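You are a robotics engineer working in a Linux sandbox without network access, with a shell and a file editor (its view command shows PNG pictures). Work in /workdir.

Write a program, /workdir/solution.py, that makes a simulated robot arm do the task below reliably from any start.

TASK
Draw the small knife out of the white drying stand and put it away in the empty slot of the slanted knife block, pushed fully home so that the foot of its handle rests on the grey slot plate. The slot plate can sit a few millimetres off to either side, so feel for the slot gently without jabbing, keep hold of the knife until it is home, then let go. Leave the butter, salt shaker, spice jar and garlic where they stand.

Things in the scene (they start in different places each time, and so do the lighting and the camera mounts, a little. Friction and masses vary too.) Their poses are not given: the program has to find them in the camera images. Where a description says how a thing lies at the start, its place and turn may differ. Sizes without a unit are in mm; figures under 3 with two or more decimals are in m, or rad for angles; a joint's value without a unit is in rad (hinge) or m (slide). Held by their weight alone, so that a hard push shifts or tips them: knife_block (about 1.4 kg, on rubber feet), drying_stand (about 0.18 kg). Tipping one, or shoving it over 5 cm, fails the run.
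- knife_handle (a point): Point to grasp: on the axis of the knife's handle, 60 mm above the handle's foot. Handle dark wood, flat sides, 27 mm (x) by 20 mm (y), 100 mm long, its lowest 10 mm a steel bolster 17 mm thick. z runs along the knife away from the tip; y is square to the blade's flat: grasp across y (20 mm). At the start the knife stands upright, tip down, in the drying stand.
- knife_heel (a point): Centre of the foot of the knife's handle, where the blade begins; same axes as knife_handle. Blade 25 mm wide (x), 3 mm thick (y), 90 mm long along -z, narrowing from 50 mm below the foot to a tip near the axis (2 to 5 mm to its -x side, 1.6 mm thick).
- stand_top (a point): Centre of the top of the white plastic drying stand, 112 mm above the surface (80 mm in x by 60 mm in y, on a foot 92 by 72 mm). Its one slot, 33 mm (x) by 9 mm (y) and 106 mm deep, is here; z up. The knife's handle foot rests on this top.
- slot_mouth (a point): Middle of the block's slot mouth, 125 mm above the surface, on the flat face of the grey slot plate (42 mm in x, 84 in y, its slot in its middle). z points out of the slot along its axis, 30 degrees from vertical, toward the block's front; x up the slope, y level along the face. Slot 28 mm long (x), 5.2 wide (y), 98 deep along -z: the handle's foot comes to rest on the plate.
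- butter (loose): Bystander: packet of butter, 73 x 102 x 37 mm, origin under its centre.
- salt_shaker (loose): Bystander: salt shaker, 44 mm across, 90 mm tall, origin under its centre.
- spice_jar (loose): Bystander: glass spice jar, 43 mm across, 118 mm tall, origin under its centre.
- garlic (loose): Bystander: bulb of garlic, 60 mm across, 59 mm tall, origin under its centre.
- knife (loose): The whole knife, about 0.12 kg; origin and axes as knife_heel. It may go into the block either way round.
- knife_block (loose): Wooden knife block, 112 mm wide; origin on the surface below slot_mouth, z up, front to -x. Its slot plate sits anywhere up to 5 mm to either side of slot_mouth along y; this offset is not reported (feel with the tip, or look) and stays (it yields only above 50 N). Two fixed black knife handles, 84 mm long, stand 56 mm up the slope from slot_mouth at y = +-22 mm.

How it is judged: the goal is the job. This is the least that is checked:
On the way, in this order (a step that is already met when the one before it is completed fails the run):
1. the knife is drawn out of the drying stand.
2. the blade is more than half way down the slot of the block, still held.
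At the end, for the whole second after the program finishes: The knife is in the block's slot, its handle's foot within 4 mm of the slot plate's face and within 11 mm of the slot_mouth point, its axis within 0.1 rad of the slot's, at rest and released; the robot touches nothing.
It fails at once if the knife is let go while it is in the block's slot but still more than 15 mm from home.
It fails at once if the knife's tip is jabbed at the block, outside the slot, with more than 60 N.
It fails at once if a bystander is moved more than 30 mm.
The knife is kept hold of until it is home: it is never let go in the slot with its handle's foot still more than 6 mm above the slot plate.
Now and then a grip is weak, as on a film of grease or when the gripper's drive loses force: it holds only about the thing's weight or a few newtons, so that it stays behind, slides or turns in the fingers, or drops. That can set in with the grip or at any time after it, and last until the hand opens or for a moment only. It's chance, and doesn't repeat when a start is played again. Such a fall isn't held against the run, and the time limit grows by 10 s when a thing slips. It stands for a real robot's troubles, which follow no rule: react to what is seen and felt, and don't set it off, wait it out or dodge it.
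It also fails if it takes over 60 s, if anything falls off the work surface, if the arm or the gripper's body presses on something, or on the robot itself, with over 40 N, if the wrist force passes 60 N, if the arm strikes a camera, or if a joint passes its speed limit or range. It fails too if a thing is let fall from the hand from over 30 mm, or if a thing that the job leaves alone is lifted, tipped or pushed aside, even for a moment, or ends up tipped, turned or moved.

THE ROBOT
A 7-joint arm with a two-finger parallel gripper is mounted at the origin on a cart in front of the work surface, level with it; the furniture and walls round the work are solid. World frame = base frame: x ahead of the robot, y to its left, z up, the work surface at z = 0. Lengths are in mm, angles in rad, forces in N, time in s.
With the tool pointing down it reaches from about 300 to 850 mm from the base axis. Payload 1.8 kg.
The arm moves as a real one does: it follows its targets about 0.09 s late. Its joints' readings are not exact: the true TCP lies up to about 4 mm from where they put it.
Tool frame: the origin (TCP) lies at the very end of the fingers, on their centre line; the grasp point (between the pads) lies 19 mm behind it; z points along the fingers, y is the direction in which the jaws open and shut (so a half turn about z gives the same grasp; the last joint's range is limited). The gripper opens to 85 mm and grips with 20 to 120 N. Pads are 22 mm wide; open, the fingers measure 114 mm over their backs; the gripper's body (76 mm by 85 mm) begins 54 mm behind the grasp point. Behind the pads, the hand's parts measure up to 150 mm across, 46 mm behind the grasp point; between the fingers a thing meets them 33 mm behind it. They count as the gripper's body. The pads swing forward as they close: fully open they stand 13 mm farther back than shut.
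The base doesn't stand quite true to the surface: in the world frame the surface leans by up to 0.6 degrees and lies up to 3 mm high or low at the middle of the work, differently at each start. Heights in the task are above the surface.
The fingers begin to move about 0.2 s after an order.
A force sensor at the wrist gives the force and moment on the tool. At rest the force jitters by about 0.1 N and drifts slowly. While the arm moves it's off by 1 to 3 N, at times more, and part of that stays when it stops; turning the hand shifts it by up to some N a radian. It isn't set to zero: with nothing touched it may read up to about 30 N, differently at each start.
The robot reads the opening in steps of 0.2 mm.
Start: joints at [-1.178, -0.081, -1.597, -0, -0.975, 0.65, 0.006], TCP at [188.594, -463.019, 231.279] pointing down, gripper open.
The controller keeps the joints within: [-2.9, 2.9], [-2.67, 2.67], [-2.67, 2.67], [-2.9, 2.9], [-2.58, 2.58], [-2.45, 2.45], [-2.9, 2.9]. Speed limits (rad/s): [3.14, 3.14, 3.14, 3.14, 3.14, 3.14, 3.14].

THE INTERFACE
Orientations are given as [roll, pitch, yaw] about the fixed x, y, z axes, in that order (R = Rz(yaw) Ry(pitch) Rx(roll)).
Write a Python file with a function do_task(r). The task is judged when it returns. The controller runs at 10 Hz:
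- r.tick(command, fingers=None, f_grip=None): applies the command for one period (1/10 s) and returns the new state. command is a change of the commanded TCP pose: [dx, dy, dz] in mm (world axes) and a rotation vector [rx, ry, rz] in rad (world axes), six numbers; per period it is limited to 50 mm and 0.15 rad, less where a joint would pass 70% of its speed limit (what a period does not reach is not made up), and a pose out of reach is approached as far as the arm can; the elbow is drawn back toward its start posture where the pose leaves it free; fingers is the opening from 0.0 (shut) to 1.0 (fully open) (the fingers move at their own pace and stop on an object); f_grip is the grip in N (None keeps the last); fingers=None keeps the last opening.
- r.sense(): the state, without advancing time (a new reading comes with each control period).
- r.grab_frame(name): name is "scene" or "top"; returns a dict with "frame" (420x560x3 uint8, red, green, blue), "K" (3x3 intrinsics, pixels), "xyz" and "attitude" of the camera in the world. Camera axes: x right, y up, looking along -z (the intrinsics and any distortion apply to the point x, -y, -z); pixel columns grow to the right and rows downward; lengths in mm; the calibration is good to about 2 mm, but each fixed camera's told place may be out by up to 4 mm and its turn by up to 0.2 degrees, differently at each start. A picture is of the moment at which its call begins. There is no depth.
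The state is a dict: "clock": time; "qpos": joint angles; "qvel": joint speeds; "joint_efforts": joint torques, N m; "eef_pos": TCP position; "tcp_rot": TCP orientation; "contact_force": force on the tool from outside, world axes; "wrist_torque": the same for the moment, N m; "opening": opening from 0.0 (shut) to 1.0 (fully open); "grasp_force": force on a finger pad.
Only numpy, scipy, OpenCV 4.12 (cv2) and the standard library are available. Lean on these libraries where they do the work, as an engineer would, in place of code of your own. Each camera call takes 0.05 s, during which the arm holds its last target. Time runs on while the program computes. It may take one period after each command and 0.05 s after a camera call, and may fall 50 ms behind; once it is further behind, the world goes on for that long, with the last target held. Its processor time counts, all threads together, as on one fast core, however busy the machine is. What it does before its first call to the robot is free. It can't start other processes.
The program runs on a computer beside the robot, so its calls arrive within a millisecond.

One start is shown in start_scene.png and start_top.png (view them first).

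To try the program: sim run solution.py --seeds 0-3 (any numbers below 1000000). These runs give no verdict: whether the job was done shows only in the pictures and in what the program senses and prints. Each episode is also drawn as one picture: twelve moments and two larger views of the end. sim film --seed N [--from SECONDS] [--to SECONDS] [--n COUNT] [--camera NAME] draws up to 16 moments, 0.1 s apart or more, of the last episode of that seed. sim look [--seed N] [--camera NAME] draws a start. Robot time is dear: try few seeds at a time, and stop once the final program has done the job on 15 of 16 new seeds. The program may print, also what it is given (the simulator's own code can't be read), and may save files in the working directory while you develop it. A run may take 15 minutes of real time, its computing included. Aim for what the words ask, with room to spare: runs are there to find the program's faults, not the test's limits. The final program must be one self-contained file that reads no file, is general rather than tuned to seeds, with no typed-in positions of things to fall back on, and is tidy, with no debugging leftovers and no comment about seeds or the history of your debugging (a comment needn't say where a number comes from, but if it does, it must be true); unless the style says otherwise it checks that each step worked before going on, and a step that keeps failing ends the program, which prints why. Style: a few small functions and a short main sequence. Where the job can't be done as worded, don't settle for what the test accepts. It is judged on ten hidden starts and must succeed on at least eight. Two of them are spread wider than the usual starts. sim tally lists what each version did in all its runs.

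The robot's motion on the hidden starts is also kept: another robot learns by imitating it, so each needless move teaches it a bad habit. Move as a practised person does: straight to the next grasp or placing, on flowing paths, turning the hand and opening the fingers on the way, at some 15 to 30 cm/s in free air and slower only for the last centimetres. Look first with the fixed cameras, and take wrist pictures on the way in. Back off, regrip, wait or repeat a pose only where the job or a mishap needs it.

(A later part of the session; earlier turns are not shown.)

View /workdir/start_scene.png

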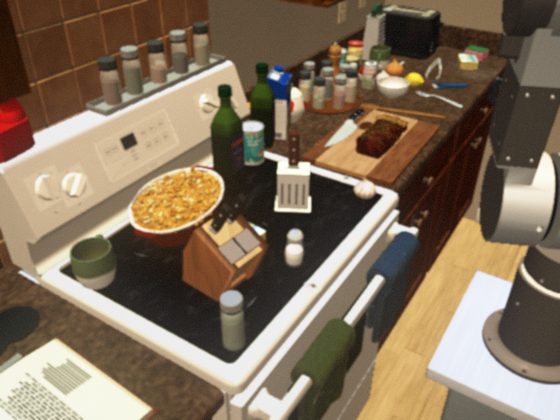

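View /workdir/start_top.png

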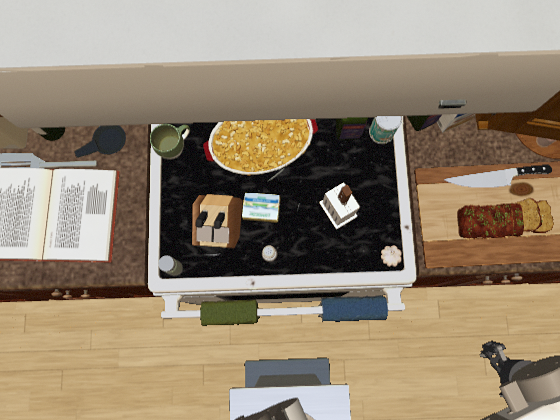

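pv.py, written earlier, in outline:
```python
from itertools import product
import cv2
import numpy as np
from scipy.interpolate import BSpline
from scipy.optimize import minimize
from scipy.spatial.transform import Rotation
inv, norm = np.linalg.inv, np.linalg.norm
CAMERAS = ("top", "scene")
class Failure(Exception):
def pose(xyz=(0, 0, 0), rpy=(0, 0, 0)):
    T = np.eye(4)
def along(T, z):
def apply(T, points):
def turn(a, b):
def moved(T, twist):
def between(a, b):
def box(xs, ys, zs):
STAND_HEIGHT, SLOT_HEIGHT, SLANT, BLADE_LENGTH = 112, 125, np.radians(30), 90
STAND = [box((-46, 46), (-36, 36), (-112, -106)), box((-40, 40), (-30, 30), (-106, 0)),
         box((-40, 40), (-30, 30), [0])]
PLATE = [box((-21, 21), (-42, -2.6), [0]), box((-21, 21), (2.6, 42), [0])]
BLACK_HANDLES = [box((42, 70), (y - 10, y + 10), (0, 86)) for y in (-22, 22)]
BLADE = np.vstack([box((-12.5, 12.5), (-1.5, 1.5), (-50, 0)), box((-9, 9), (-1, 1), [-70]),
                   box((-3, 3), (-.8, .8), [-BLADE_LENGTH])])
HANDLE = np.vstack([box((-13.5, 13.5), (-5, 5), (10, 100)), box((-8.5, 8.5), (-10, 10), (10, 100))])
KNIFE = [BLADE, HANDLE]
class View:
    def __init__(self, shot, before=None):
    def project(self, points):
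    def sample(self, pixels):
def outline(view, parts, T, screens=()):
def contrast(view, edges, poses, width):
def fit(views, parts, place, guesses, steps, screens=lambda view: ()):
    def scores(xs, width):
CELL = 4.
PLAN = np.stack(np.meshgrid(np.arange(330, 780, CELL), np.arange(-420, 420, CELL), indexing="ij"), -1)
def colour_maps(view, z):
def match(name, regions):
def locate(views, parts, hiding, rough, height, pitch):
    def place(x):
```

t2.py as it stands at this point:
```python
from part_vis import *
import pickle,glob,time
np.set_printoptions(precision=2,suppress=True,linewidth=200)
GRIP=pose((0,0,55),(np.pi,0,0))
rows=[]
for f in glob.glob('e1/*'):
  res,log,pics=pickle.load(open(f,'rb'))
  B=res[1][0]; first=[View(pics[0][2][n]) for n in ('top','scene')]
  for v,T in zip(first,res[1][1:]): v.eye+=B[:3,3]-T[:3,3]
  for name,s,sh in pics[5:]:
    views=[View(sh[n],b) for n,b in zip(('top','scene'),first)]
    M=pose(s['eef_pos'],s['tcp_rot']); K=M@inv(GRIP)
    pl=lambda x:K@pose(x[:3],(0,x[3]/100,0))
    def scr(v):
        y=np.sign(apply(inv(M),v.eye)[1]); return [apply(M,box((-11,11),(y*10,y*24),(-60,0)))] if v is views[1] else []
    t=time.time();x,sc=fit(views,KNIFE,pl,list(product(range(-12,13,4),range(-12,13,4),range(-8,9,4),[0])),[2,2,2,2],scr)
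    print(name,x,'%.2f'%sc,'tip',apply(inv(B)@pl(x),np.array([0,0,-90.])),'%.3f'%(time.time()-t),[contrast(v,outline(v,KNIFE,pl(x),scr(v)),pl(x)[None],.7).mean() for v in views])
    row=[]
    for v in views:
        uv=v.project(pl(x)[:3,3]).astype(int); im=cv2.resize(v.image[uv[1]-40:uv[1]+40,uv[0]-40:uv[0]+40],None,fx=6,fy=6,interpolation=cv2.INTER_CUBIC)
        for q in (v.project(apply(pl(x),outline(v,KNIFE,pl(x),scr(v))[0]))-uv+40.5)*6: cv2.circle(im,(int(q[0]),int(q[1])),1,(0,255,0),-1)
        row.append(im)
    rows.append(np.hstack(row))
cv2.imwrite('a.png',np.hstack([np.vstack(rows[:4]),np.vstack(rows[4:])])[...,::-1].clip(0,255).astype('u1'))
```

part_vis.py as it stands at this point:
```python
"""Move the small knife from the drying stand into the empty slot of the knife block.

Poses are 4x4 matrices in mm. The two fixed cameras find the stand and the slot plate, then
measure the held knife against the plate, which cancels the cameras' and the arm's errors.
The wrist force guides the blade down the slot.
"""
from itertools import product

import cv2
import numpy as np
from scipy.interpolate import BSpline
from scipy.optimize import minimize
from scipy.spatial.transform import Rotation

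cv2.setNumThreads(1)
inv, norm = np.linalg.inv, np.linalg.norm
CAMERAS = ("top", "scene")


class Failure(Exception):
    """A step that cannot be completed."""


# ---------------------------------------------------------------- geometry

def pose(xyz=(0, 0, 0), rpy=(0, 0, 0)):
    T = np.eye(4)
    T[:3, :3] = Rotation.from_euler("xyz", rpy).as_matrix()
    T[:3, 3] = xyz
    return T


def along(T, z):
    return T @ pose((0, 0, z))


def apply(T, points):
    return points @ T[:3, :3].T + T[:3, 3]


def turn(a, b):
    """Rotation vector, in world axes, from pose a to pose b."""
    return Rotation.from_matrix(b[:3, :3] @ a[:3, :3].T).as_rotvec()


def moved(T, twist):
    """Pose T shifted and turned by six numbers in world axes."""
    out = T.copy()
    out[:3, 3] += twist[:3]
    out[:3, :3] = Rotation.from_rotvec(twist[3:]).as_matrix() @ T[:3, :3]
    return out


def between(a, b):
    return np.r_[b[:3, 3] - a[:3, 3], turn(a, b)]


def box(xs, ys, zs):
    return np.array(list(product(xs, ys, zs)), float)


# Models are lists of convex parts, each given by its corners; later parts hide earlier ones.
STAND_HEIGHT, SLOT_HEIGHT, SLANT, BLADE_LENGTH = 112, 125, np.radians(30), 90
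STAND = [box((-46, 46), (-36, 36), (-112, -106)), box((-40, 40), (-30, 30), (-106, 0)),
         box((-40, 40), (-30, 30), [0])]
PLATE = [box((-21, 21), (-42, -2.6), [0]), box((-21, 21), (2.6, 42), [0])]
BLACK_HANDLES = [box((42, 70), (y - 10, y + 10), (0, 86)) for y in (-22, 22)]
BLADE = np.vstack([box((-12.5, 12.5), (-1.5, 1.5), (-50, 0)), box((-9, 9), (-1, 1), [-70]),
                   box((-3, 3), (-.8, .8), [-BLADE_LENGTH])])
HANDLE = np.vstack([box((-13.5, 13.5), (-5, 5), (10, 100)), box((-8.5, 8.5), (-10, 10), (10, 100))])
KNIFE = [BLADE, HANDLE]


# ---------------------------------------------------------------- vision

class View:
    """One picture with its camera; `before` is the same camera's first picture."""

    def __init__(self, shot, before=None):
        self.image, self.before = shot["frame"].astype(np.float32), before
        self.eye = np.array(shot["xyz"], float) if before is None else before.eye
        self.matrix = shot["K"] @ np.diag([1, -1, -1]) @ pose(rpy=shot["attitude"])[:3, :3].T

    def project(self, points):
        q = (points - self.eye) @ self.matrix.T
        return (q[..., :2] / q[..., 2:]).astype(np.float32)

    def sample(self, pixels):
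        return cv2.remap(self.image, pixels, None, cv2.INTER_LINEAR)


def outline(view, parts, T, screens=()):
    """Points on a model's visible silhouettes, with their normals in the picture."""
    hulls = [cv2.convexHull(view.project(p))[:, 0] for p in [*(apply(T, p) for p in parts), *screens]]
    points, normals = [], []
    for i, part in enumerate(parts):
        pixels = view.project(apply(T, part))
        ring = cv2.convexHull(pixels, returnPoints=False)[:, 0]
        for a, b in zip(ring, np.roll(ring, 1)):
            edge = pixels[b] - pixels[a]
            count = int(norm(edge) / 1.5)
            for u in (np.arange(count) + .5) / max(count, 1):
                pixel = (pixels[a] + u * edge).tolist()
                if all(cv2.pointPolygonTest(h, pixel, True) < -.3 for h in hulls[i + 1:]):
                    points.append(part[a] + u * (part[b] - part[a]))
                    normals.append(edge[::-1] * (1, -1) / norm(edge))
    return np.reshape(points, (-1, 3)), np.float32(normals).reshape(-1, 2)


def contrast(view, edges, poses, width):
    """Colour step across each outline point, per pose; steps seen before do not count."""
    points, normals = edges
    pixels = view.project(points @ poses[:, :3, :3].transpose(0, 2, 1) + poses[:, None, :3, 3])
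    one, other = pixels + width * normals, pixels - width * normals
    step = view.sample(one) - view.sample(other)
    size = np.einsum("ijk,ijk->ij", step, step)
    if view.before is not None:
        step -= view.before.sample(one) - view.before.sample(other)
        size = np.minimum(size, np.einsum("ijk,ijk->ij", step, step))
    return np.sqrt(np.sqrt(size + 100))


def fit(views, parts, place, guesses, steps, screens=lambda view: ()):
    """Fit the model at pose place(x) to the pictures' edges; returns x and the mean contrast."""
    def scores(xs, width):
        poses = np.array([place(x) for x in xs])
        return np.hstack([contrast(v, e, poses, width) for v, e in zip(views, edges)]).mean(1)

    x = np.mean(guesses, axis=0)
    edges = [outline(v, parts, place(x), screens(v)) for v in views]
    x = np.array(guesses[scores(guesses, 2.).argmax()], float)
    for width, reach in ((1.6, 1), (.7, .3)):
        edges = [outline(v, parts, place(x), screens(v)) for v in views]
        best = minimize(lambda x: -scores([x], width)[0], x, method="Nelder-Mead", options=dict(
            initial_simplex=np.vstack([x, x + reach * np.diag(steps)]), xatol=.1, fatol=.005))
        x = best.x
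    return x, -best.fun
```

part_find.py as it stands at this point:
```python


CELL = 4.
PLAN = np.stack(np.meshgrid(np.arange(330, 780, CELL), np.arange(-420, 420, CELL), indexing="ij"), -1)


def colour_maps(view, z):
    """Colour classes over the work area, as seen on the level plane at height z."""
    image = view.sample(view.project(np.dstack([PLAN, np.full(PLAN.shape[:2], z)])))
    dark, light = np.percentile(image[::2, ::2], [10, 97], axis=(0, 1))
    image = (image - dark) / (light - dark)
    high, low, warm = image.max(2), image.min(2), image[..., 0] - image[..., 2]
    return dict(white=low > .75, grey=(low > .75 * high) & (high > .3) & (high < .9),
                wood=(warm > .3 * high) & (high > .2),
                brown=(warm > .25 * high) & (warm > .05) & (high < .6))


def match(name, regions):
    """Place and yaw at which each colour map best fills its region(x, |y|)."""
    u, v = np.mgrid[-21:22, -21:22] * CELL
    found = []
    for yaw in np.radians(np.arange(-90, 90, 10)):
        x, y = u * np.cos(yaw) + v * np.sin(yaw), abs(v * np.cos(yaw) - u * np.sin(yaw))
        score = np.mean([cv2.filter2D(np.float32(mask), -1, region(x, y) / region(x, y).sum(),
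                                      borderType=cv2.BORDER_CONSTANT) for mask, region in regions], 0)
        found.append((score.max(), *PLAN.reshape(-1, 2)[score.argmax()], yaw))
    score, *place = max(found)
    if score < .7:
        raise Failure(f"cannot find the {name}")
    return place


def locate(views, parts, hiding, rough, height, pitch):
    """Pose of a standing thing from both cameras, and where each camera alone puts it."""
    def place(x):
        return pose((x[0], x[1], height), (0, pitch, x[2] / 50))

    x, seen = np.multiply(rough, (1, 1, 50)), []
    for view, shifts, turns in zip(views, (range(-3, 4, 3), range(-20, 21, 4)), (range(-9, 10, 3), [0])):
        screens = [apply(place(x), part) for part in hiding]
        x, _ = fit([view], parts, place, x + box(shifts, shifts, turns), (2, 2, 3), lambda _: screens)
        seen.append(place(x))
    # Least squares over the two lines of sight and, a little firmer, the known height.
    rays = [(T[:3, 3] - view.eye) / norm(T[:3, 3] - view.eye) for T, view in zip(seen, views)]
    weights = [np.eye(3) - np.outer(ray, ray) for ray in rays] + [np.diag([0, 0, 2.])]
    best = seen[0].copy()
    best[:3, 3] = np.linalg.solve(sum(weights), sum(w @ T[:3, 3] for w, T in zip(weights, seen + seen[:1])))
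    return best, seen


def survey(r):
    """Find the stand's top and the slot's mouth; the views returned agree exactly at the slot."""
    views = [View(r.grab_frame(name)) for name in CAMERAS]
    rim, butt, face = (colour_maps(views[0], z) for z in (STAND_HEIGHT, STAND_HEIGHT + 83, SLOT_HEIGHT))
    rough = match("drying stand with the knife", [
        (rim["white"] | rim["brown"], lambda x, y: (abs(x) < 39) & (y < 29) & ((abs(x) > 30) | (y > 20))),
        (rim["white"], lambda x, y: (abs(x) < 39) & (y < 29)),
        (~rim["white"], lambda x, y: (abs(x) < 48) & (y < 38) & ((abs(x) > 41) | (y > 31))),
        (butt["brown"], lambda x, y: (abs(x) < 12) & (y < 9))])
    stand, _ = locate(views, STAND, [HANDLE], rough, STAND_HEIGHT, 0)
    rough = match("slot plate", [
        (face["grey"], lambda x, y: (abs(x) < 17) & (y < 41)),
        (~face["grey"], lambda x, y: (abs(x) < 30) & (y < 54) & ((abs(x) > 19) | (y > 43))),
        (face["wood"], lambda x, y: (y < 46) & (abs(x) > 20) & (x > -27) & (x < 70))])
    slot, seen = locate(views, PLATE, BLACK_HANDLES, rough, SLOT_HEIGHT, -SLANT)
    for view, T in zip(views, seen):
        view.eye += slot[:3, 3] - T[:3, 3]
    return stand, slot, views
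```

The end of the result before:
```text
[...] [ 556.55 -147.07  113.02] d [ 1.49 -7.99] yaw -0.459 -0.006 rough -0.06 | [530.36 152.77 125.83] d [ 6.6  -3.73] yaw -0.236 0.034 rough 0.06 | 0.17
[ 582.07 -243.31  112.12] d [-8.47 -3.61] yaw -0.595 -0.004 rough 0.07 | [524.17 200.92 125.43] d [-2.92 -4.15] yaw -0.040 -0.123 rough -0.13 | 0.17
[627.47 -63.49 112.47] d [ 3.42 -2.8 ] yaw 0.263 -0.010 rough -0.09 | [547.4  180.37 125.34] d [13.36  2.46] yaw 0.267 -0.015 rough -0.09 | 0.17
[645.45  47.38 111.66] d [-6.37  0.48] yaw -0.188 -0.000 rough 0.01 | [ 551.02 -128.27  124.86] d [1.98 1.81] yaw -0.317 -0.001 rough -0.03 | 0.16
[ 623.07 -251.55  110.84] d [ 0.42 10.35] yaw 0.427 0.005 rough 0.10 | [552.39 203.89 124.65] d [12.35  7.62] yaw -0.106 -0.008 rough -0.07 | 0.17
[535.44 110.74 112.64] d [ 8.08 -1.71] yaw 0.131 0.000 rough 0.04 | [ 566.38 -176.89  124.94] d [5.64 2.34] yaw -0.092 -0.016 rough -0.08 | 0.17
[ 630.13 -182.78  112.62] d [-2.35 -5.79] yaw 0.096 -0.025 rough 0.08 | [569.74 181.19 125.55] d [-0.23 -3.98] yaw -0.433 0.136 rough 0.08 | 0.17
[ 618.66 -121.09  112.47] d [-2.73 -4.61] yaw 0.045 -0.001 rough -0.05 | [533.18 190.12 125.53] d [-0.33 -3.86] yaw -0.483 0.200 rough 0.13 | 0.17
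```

```bash
cd /workdir; cat > t3.py <<'E'
from pv import *
import pv,pickle,time
np.set_printoptions(precision=2,suppress=True,linewidth=200)
class R:
    def __init__(s,d): s.d=d
    def grab_frame(s,n): return s.d[n][0]
L=pv.locate;ims=[]
def loc(*a):
    b,s=L(*a); y=[np.arctan2(T[1,0],T[0,0]) for T in s]; print(s[0][:3,3],'d',s[1][:2,3]-s[0][:2,3],'yaw %.3f %.3f rough %.2f'%(y[0],y[1]-y[0],a[3][2]-y[0]),a[3][:2]-s[0][:2,3],end=' | ')
    for v,T in zip(a[0],s):
        uv=v.project(T[:3,3]).astype(int); im=cv2.resize(v.image[uv[1]-30:uv[1]+30,uv[0]-30:uv[0]+30],None,fx=4,fy=4,interpolation=cv2.INTER_CUBIC)
        for q in (v.project(apply(T,outline(v,a[1],T,[apply(T,p) for p in a[2]])[0]))-uv+30.5)*4: cv2.circle(im,(int(q[0]),int(q[1])),1,(0,255,0),-1)
        ims.append(im)
    return b,s
pv.locate=loc
for k in range(20):
    t=time.time(); survey(R(pickle.load(open('data/%03d.pkl'%k,'rb')))); print('%.2f'%(time.time()-t))
cv2.imwrite('a.png',np.vstack([np.hstack(ims[i:i+8]) for i in range(0,40,8)])[...,::-1].clip(0,255).astype('u1'))
E
python3 t3.py | head -8
```

View /workdir/a.png

```text
[612.39 -96.66 112.  ] d [ 3.39 -0.22] yaw -0.110 -0.019 rough -0.06 [1.61 0.66] | [535.14 171.95 125.  ] d [ 3.38 -0.61] yaw 0.322 -0.013 rough 0.03 [-1.14  0.05] | 0.18
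[ 582.21 -128.41  112.  ] d [2.62 2.99] yaw -0.412 0.016 rough 0.06 [-0.21  0.41] | [519.03 162.81 125.  ] d [5.98 4.72] yaw 0.279 -0.226 rough -0.10 [2.97 1.19] | 0.18
[622.4  205.38 112.  ] d [-6.79 -4.22] yaw 0.275 0.000 rough -0.10 [-0.4  -1.38] | [ 556.97 -181.69  125.  ] d [-13.82  -1.  ] yaw -0.344 -0.055 rough -0.00 [ 1.03 -2.31] | 0.17
[641.37 222.13 112.  ] d [-7.7   5.05] yaw -0.530 -0.007 rough 0.01 [ 0.63 -2.13] | [ 527.61 -168.71  125.  ] d [-1.14 13.81] yaw -0.282 -0.003 rough -0.07 [10.39 -3.29] | 0.17
[ 548.32 -209.53  112.  ] d [ 4.26 -0.84] yaw -0.547 0.004 rough 0.02 [-2.32  1.53] | [525.41 165.8  125.  ] d [ 3.6 -3.2] yaw -0.100 -0.035 rough -0.07 [ 0.59 -1.8 ] | 0.18
[563.59 189.08 112.  ] d [ 8.64 -1.85] yaw -0.197 -0.000 rough 0.02 [-1.59 -1.08] | [ 546.54 -165.65  125.  ] d [ 9.79 -9.67] yaw -0.227 -0.030 rough 0.05 [ 7.46 -2.35] | 0.18
[ 599.7  -204.83  112.  ] d [-2.77  1.18] yaw 0.385 -0.011 rough -0.04 [-1.7   0.83] | [527.25 194.81 125.  ] d [ 6.39 -1.06] yaw -0.079 -0.111 rough -0.10 [ 6.75 -2.81] | 0.18
[570.96 108.96 112.  ] d [ 4.29 -8.85] yaw -0.393 0.016 rough 0.04 [-0.96 -0.96] | [ 559.43 -149.37  125.  ] d [ 12.75 -16.73] yaw -0.279 0.031 rough -0.07 [10.57 -2.63] | 0.17
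```

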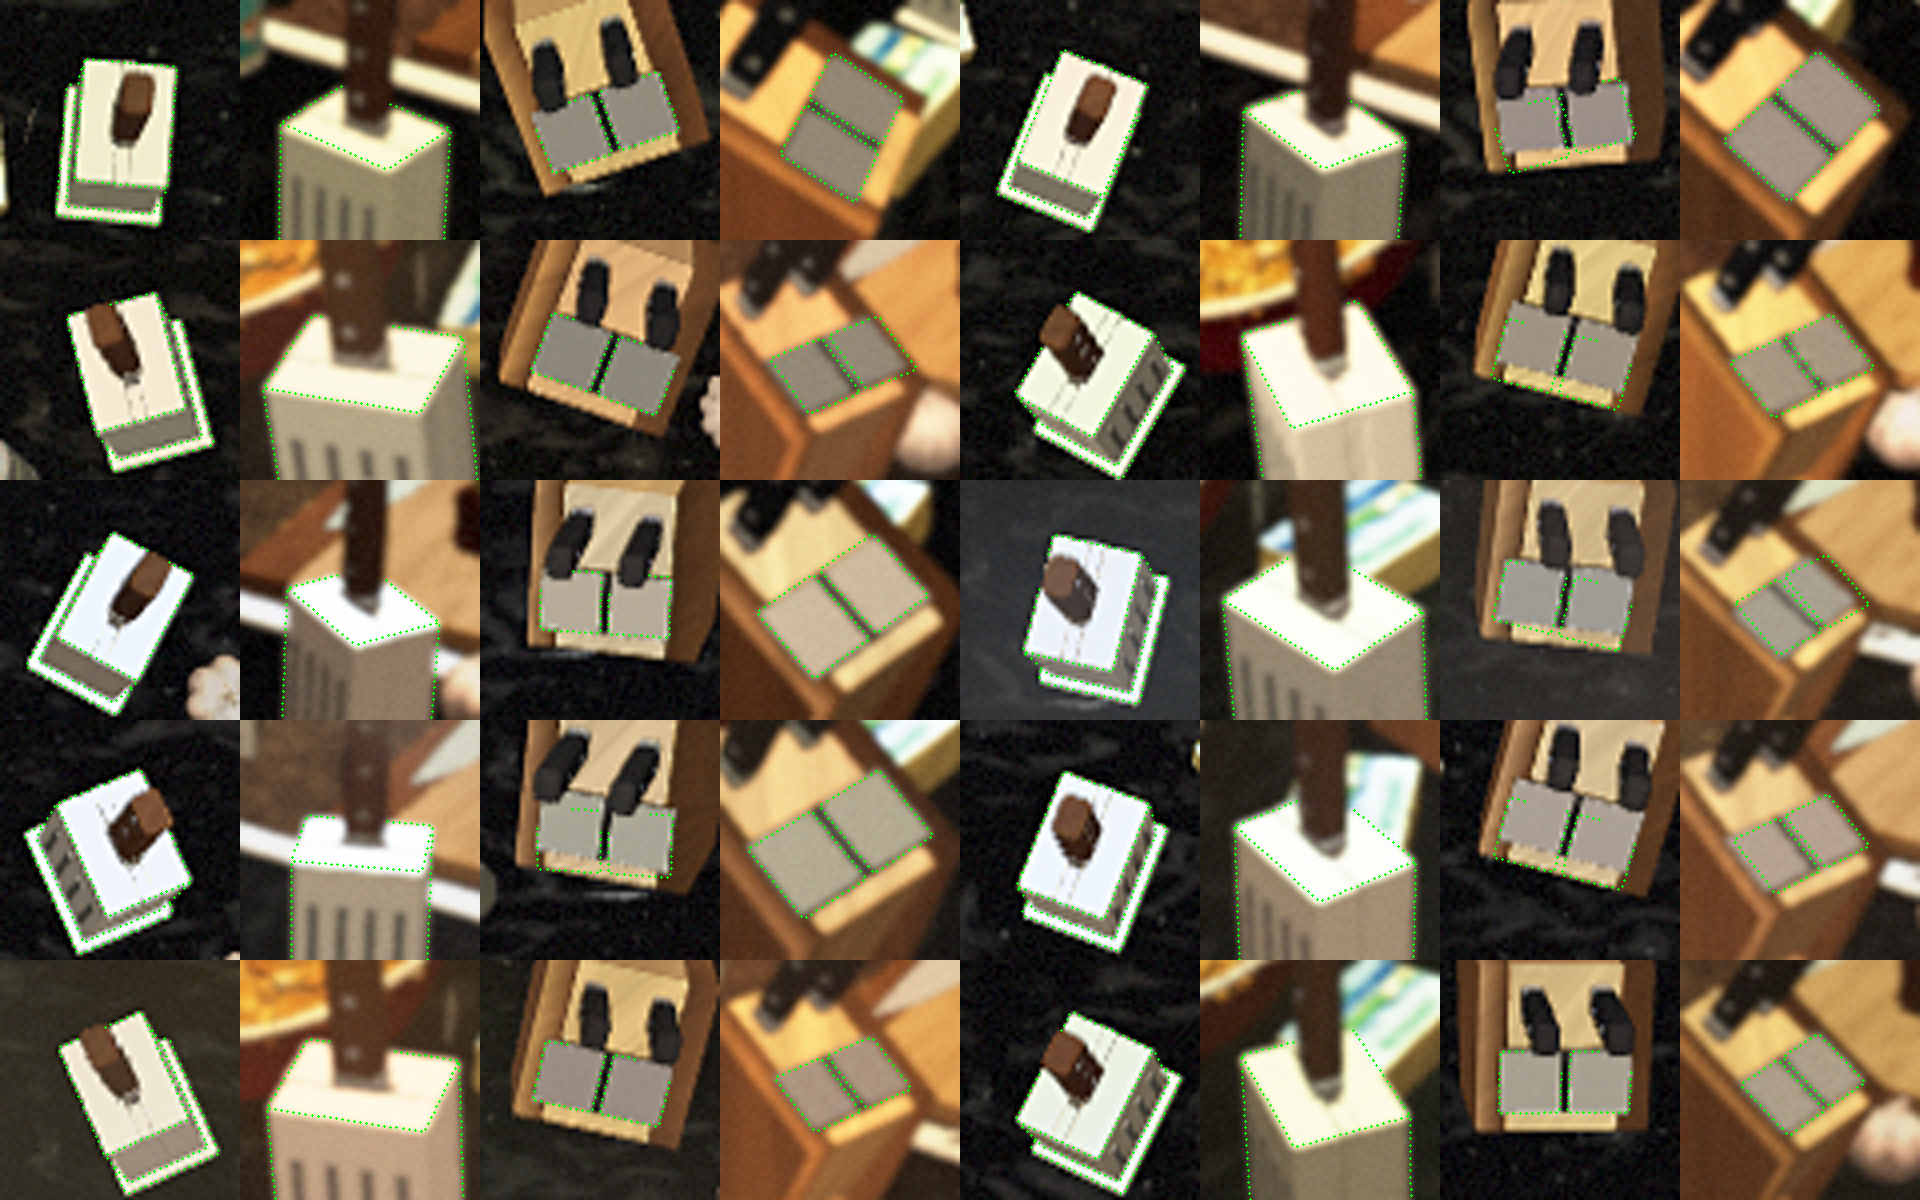

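```bash
cd /workdir; python3 - <<'E'
s=open('part_vis.py').read()
s=s.replace("return np.sqrt(np.sqrt(size + 100))","return np.sqrt(size / (size + 60 ** 2))")
s=s.replace("scores(guesses, 2.)","scores(guesses, 1.)").replace("((1.6, 1), (.7, .3))","((1., 1), (.7, .3))").replace("fatol=.005","fatol=.0005")
open('part_vis.py','w').write(s)
s=open('part_find.py').read()
s=s.replace("(range(-3, 4, 3), range(-20, 21, 4)), (range(-9, 10, 3), [0])","(range(-4, 5, 2), range(-20, 21, 2)), (range(-8, 9, 2), [0])")
open('part_find.py','w').write(s)
E
cat part_vis.py part_find.py > pv.py; python3 t3.py; cp a.png b.png; python3 t2.py
```

View /workdir/b.png

```text
[612.58 -97.01 112.  ] d [3.37 0.46] yaw -0.100 -0.036 rough -0.07 [1.42 1.01] | [535.01 172.01 125.  ] d [ 3.41 -0.69] yaw 0.328 -0.018 rough 0.02 [-1.01 -0.01] | 0.19
[ 582.27 -127.81  112.  ] d [1.32 3.45] yaw -0.405 0.010 rough 0.06 [-0.27 -0.19] | [523.98 162.7  125.  ] d [1.18 4.82] yaw 0.052 0.003 rough 0.12 [-1.98  1.3 ] | 0.19
[622.35 205.47 112.  ] d [-6.75 -4.17] yaw 0.279 0.001 rough -0.10 [-0.35 -1.47] | [ 557.02 -181.65  125.  ] d [-11.61   2.67] yaw -0.348 0.028 rough -0.00 [ 0.98 -2.35] | 0.19
[641.76 222.22 112.  ] d [-8.5  4.8] yaw -0.535 -0.007 rough 0.01 [ 0.24 -2.22] | [ 537.96 -172.25  125.  ] d [-11.05  17.1 ] yaw -0.293 -0.010 rough -0.06 [0.04 0.25] | 0.19
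[ 548.37 -209.69  112.  ] d [ 3.88 -0.08] yaw -0.536 -0.005 rough 0.01 [-2.37  1.69] | [524.2  165.59 125.  ] d [ 5.12 -2.84] yaw -0.140 -0.003 rough -0.03 [ 1.8  -1.59] | 0.19
[563.87 189.28 112.  ] d [ 8.17 -1.77] yaw -0.211 0.002 rough 0.04 [-1.87 -1.28] | [ 551.8 -166.8  125. ] d [ 6.61 -1.95] yaw -0.098 0.012 rough -0.08 [ 2.2 -1.2] | 0.18
[ 599.76 -205.    112.  ] d [-2.97  2.08] yaw 0.383 -0.007 rough -0.03 [-1.76  1.  ] | [534.48 194.41 125.  ] d [ 2.26 -2.39] yaw -0.188 -0.023 rough 0.01 [-0.48 -2.41] | 0.18
[571.22 108.99 112.  ] d [ 3.79 -8.43] yaw -0.393 0.006 rough 0.04 [-1.22 -0.99] | [ 570.08 -153.03  125.  ] d [ 4.09 -9.76] yaw -0.308 0.003 rough -0.04 [-0.08  1.03] | 0.19
[631.01 212.64 112.  ] d [ 0.96 -3.35] yaw 0.406 0.008 rough -0.06 [-1.01 -0.64] | [ 574.23 -177.01  125.  ] d [-1.51 -0.36] yaw -0.247 -0.019 rough 0.07 [-0.23  1.01] | 0.18
[583.73 190.65 112.  ] d [ 2.42 -3.67] yaw -0.534 -0.002 rough 0.01 [-1.73 -2.65] | [ 529.39 -176.17  125.  ] d [-0.89 -3.82] yaw -0.102 0.003 rough -0.07 [0.61 0.17] | 0.19
[641.72 189.42 112.  ] d [-2.78  7.01] yaw -0.440 -0.010 rough -0.08 [-3.72 -1.42] | [ 521.16 -162.58  125.  ] d [-0.85  6.95] yaw -0.333 -0.009 rough -0.02 [ 0.84 -1.42] | 0.19
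[ 643.37 -247.68  112.  ] d [-7.16  5.49] yaw 0.499 0.002 rough 0.02 [-1.37 -0.32] | [564.39 203.82 125.  ] d [-7.16  3.86] yaw 0.206 -0.009 rough -0.03 [1.61 0.18] | 0.18
[ 556.53 -146.54  112.  ] d [ 1.83 -6.57] yaw -0.459 -0.006 rough -0.06 [1.47 2.54] | [538.13 151.32 125.  ] d [ 0.57 -4.11] yaw -0.218 -0.014 rough 0.04 [-0.13  0.68] | 0.18
[ 586.48 -241.8   112.  ] d [-8.85 -2.89] yaw -0.585 -0.030 rough 0.06 [-0.48  1.8 ] | [531.55 202.47 125.  ] d [-7.95 -4.08] yaw -0.161 -0.009 rough -0.01 [-1.55 -2.47] | 0.18
[626.74 -63.52 112.  ] d [ 2.9  -1.81] yaw 0.269 -0.020 rough -0.09 [-0.74 -0.48] | [551.99 180.91 125.  ] d [ 2.98 -0.54] yaw 0.256 -0.006 rough -0.08 [ 2.01 -0.91] | 0.18
[648.15  48.18 112.  ] d [-7.81  1.12] yaw -0.182 -0.014 rough 0.01 [-2.15 -0.18] | [ 559.7  -132.73  125.  ] d [-7.91  5.63] yaw -0.313 -0.008 rough -0.04 [2.3  0.73] | 0.18
[ 621.27 -253.23  112.  ] d [-0.15 10.69] yaw 0.420 0.017 rough 0.10 [0.73 1.23] | [557.11 199.64 125.  ] d [1.63 7.61] yaw -0.110 0.002 rough -0.06 [0.89 0.36] | 0.18
[532.3  110.46 112.  ] d [ 8.2  -1.73] yaw 0.128 0.013 rough 0.05 [-2.3  -2.46] | [ 563.54 -178.19  125.  ] d [5.88 2.21] yaw -0.091 -0.013 rough -0.08 [2.46 2.19] | 0.18
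[ 632.11 -181.18  112.  ] d [-2.83 -5.24] yaw 0.099 -0.039 rough 0.08 [-2.11  1.18] | [574.79 182.11 125.  ] d [-4.25 -3.69] yaw -0.294 -0.002 rough -0.05 [-0.79 -2.11] | 0.19
[ 620.97 -119.43  112.  ] d [-3.48 -4.75] yaw 0.029 0.033 rough -0.03 [-2.97 -0.57] | [538.27 190.58 125.  ] d [-4.27 -3.36] yaw -0.305 0.014 rough -0.04 [-0.27 -2.58] | 0.19
hover [ 2.85  5.52 -0.42  1.36] 0.49 tip [ 4.48  3.79 21.98] 0.018 [np.float32(0.49096704), np.float32(0.497457)]
side [2.32 5.81 2.81 2.77] 0.53 tip [ 2.35 18.19 14.81] 0.017 [np.float32(0.50918084), np.float32(0.53729206)]
touch [2.14 6.05 2.6  1.04] 0.53 tip [ 4.54 18.6   2.6 ] 0.018 [np.float32(0.48902926), np.float32(0.5428283)]
end [ 2.76  5.42  2.21 -0.11] 0.50 tip [ 5.59 -0.09  4.72] 0.017 [np.float32(0.49194315), np.float32(0.50058335)]
hover [-3.75  1.03 -1.25  2.03] 0.57 tip [-3.29 -0.11 21.26] 0.019 [np.float32(0.53685707), np.float32(0.5890982)]
side [-4.    0.97 -0.68  1.57] 0.51 tip [-4.02 12.88 10.8 ] 0.020 [np.float32(0.5299423), np.float32(0.52120787)]
touch [-4.04 -0.22 -0.88  1.29] 0.51 tip [-2.22 12.03  2.69] 0.019 [np.float32(0.54714566), np.float32(0.49132586)]
end [-4.1   1.04 -1.2   1.28] 0.54 tip [-2.94  2.69  3.61] 0.018 [np.float32(0.5241423), np.float32(0.5494479)]
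```

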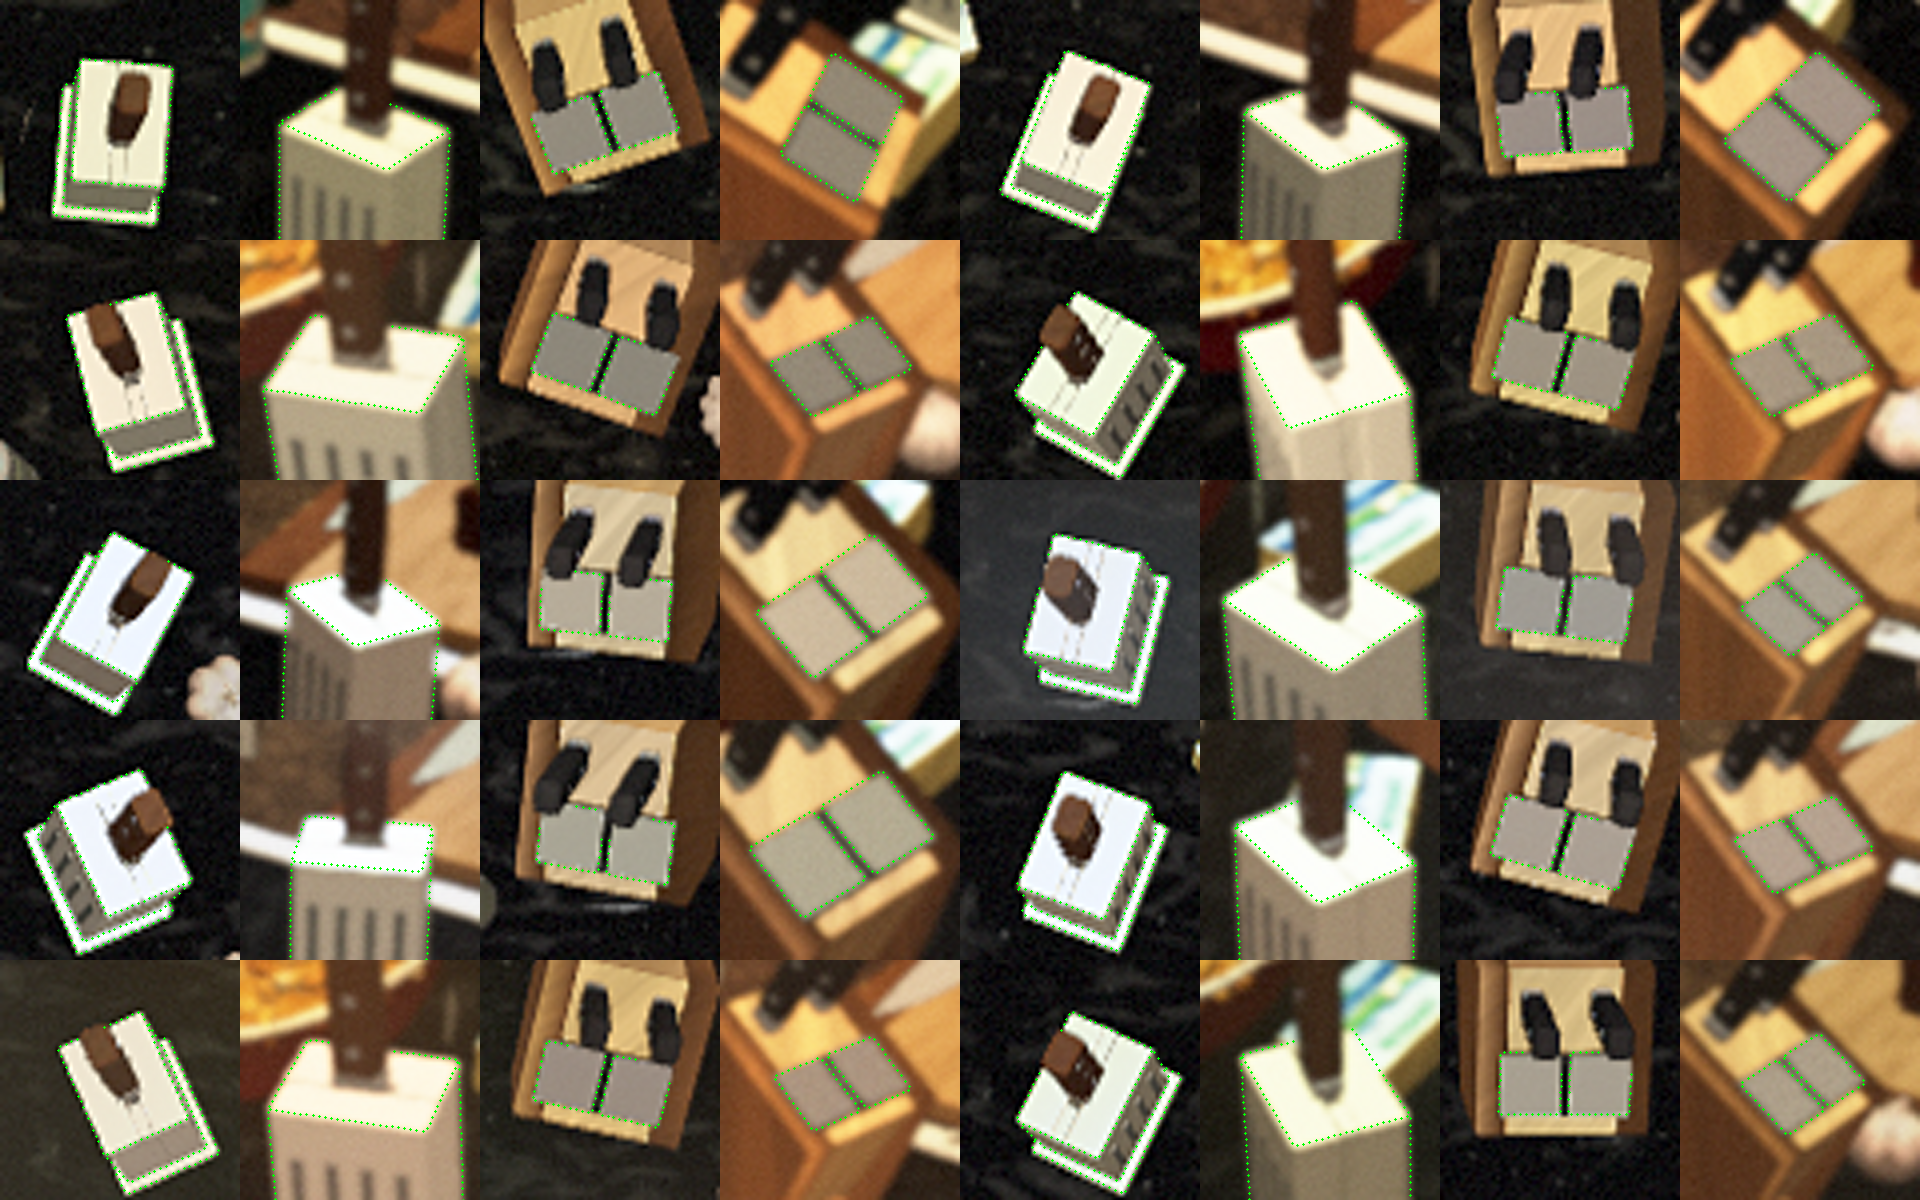

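```bash
cd /workdir; cat > part_move.py <<'E'


def see_knife(r, first, hand, held):
    """Measure the knife's pose in the hand's frame, starting from the belief `held`."""
    views = [View(r.grab_frame(name), before) for name, before in zip(CAMERAS, first)]
    pads = along(hand, -19)
    in_pads = inv(pads) @ hand @ held

    def place(x):  # shifted, and turned about the pads
        return pads @ pose(x[:3], (0, x[3] / 100, 0)) @ in_pads

    def screens(view):
        side = np.sign(apply(inv(hand), view.eye)[1])
        finger = [box((-11, 11), (10 * side, 24 * side), (-60, 0))] if view is views[1] else []
        return [apply(hand, part) for part in [box((-38, 38), (-42, 42), (-150, -73)), *finger]]

    near = range(-12, 13, 3)
    x, score = fit(views, KNIFE, place, np.array(list(product(near, near, range(-8, 9, 4), [0]))), (2, 2, 2, 2), screens)
    print("see", x, score)
    return inv(hand) @ place(x)


# ---------------------------------------------------------------- arm

SPEED, ACCELERATION, ARM = 280., 650., 300.  # mm/s, mm/s^2, mm of path counted per rad
OPEN, GRIP_FORCE = .6, 80
GRIP = pose((0, 0, 56), (np.pi, 0, 0))  # hand in the knife's frame; the butt clears the palm
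HOVER = BLADE_LENGTH + 50               # height of the handle's foot for the close look


class Arm:
    """Keeps the commanded pose and the latest state."""

    def __init__(self, r):
        self.r, self.state = r, r.sense()
        self.target = self.hand
        self.tare()

    @property
    def hand(self):
        return pose(self.state["eef_pos"], self.state["tcp_rot"])

    @property
    def force(self):
        return self.state["contact_force"] - self.zero

    @property
    def holding(self):
        return 14 < 85 * self.state["opening"] < 32

    def tare(self):
        self.zero = np.array(self.state["contact_force"])

    def step(self, target, **grip):
        self.state = self.r.tick(between(self.target, target), **grip)
        self.target = target

    def glide(self, poses, end_speed=0., stop=lambda: False, **grip):
        """Follow one smooth path past the poses to the last; False if `stop` cut it short."""
        start, degree = self.target, min(2, len(poses))
        control = [between(start, T) for T in [start, *poses]]
        knots = np.r_[[0] * degree, np.linspace(0, 1, len(control) - degree + 1), [1] * degree]
        path = BSpline(knots, control, degree)(np.linspace(0, 1, 200))
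        length = np.r_[0, np.cumsum(norm(np.diff(path, axis=0) * np.repeat([1, ARM], 3), axis=1))]
        done = speed = 0.
        while done < length[-1]:
            braking = np.sqrt(end_speed ** 2 + ACCELERATION * (length[-1] - done))
            speed = min(speed + ACCELERATION / 10, SPEED, braking)
            done, last = done + speed / 10, self.target
            self.step(moved(start, np.array([np.interp(done, length, c) for c in path.T])), **grip)
            # What the arm's lag does not explain is an error in the commanded pose as kept here.
            error = between(self.target, self.hand) + .82 * between(last, self.target)
            self.target = moved(self.target, .1 * error)
            if norm(self.force) > 30:
                raise Failure("the hand ran into something")
            if stop():
                return False
        return True

    def fingers(self, opening):
        """Open or close the fingers and wait until they have stopped."""
        for i in range(15):
            before = self.state["opening"]
            self.step(self.target, fingers=opening, f_grip=GRIP_FORCE)
            if i > 1 and abs(self.state["opening"] - before) < .01:
                break


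# ---------------------------------------------------------------- steps

def insert(arm, slot, held):
    """Slide the knife down the slot, yielding sideways; returns the foot's last height."""
    def height():
        return (inv(slot) @ arm.hand @ held)[2, 3]

    arm.glide([along(slot, z) @ inv(held) for z in (BLADE_LENGTH + 22, BLADE_LENGTH + 5)], end_speed=20)
    arm.tare()
    offset, sweep, blocked = np.array([0, 0, BLADE_LENGTH + 5.]), 3., 0
    while arm.holding and blocked < 3 and abs(sweep) < 20 and offset[2] > -15:
        force, z = arm.force @ slot[:3, :3], height()
        at_mouth = z > BLADE_LENGTH - 10
        if at_mouth and force[2] > 2.5:  # tip on the plate: stroke it to and fro, ever wider
            offset[1] += .8 * np.sign(sweep)
            offset[2] += .1 * max(force[2] - 8, 0)
            if offset[1] / sweep > 1:
                sweep = -sweep - 2 * np.sign(sweep)
        else:
            offset[:2] += np.clip(.2 * (force[:2] - np.clip(force[:2], -1.2, 1.2)), -1, 1)
            pace = np.interp(offset[2], (4, 20, 50, BLADE_LENGTH - 12, BLADE_LENGTH - 4), (1.5, 7, 7, 4, 1.2))
            offset[2] -= pace * np.clip(1 - force[2] / 10, -.3, 1)
            blocked = blocked + 1 if force[2] > 7 else 0
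        arm.step(slot @ pose(offset) @ inv(held))
    print("insert", offset, height(), sweep)
    return height()


def do_task(r):
    stand, slot, first = survey(r)
    arm = Arm(r)
    grasp = stand @ GRIP
    lifted = moved(arm.hand, np.array([60, 40, 90, 0, 0, 0]))
    arm.glide([lifted, along(grasp, -150), along(grasp, -70), grasp], fingers=OPEN)
    arm.fingers(0)
    held = inv(GRIP)
    side = np.sign(apply(inv(slot), stand[:3, 3])[1])
    path = [along(stand, 100), along(stand, 160), slot @ pose((-5, 100 * side, HOVER + 25)), along(slot, HOVER + 20), along(slot, HOVER)]
    if not arm.glide([T @ GRIP for T in path], stop=lambda: not arm.holding):
        print("LOST")
        for _ in range(12): arm.step(arm.target)
        [r.grab_frame(n) for n in CAMERAS]
        return
    arm.step(arm.target)
    held = see_knife(r, first, arm.hand, held)
    insert(arm, slot, held)
    see_knife(r, first, arm.hand, held)
    arm.fingers(.5)
    arm.glide([along(arm.target, -70)])
    [r.grab_frame(n) for n in CAMERAS]
E
cat > wrap.txt <<'E'


import pickle as _pk, os as _os
np.set_printoptions(precision=2,suppress=True,linewidth=200)
_task=do_task
class _R:
    def __init__(s,r): s.r=r; s.log=[]; s.pics=[]
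    def sense(s): return s.r.sense()
    def tick(s,c,**k):
        import sys
        f=sys._getframe(1); names=[]; T=f.f_locals.get('target')
        while f and f.f_code.co_name!='do_task': names.append(f.f_code.co_name); f=f.f_back
        if '_hook' in globals(): k=_hook(s,names,k)
        st=s.r.tick(c,**k); s.log.append((T,st,'/'.join(names[:0:-1]))); return st
    def grab_frame(s,n):
        f=s.r.grab_frame(n); s.pics.append((n,s.r.sense(),f)); return f
def do_task(r):
    w=_R(r)
    try: _task(w)
    finally:
        _os.makedirs('runs',exist_ok=True); e=w.pics[0][2]['xyz']
        name='runs/%d_%d_%d.pkl'%(len(_os.listdir('runs')),e[0],e[2]); _pk.dump((None,w.log,w.pics),open(name,'wb')); print(name)
E
cat part_vis.py part_find.py part_move.py > solution.py; cat solution.py wrap.txt > dev.py; sim run dev.py --seeds 0-3
```

```text
seed 0: ran (14.44 s, 0.24 s of it while the program computed)
  peaks (forces smoothed over 0.04 s; joint_speed as a share of its limit): {'wrist_N': 26.14, 'joint_speed': 0.27}
  printed:
    see [-0.02 -1.31 -3.96 -0.05] 0.663685142993927
    insert [3.65 0.   3.68] 0.3573173829044336 3.0
    see [-1.27 -0.72 -6.82  0.36] 0.36521193385124207
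    runs/2_339_1414.pkl
seed 1: ran (13.14 s, 0.24 s of it while the program computed)
  peaks (forces smoothed over 0.04 s; joint_speed as a share of its limit): {'wrist_N': 19.52, 'joint_speed': 0.32}
  printed:
    see [-2.44 -6.01 -1.67 -0.52] 0.558135986328125
    insert [-0.26 -1.75  4.37] 1.2175103110096543 3.0
    see [ 0.15 -0.47 -0.01  0.23] 0.437269926071167
    runs/1_352_1410.pkl
seed 2: ran (14.04 s, 0.24 s of it while the program computed)
  peaks (forces smoothed over 0.04 s; joint_speed as a share of its limit): {'wrist_N': 25.92, 'joint_speed': 0.31}
  printed:
    see [-0.39 -5.71 -3.54 -1.37] 0.5691441297531128
    insert [-0.84  0.    3.22] -0.09880468173271595 3.0
    see [ 1.99  0.52 -5.19  0.  ] 0.4223008155822754
    runs/3_323_1434.pkl
seed 3: ran (13.73 s, 0.23 s of it while the program computed)
  peaks (forces smoothed over 0.04 s; joint_speed as a share of its limit): {'wrist_N': 20.94, 'joint_speed': 0.35}
  printed:
    see [-3.64 -0.42 -2.04 -0.76] 0.6103703379631042
    insert [-0.91 -0.56  3.97] 1.5001904196758886 3.0
    see [-0.18 -0.17 -3.65  0.86] 0.36768877506256104
    runs/0_326_1426.pkl
seed 0 drawn, picture: /workdir/pics/film_26_0.png
seed 1 drawn, picture: /workdir/pics/film_26_1.png
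seed 2 drawn, picture: /workdir/pics/film_26_2.png
seed 3 drawn, picture: /workdir/pics/film_26_3.png
4 run
```

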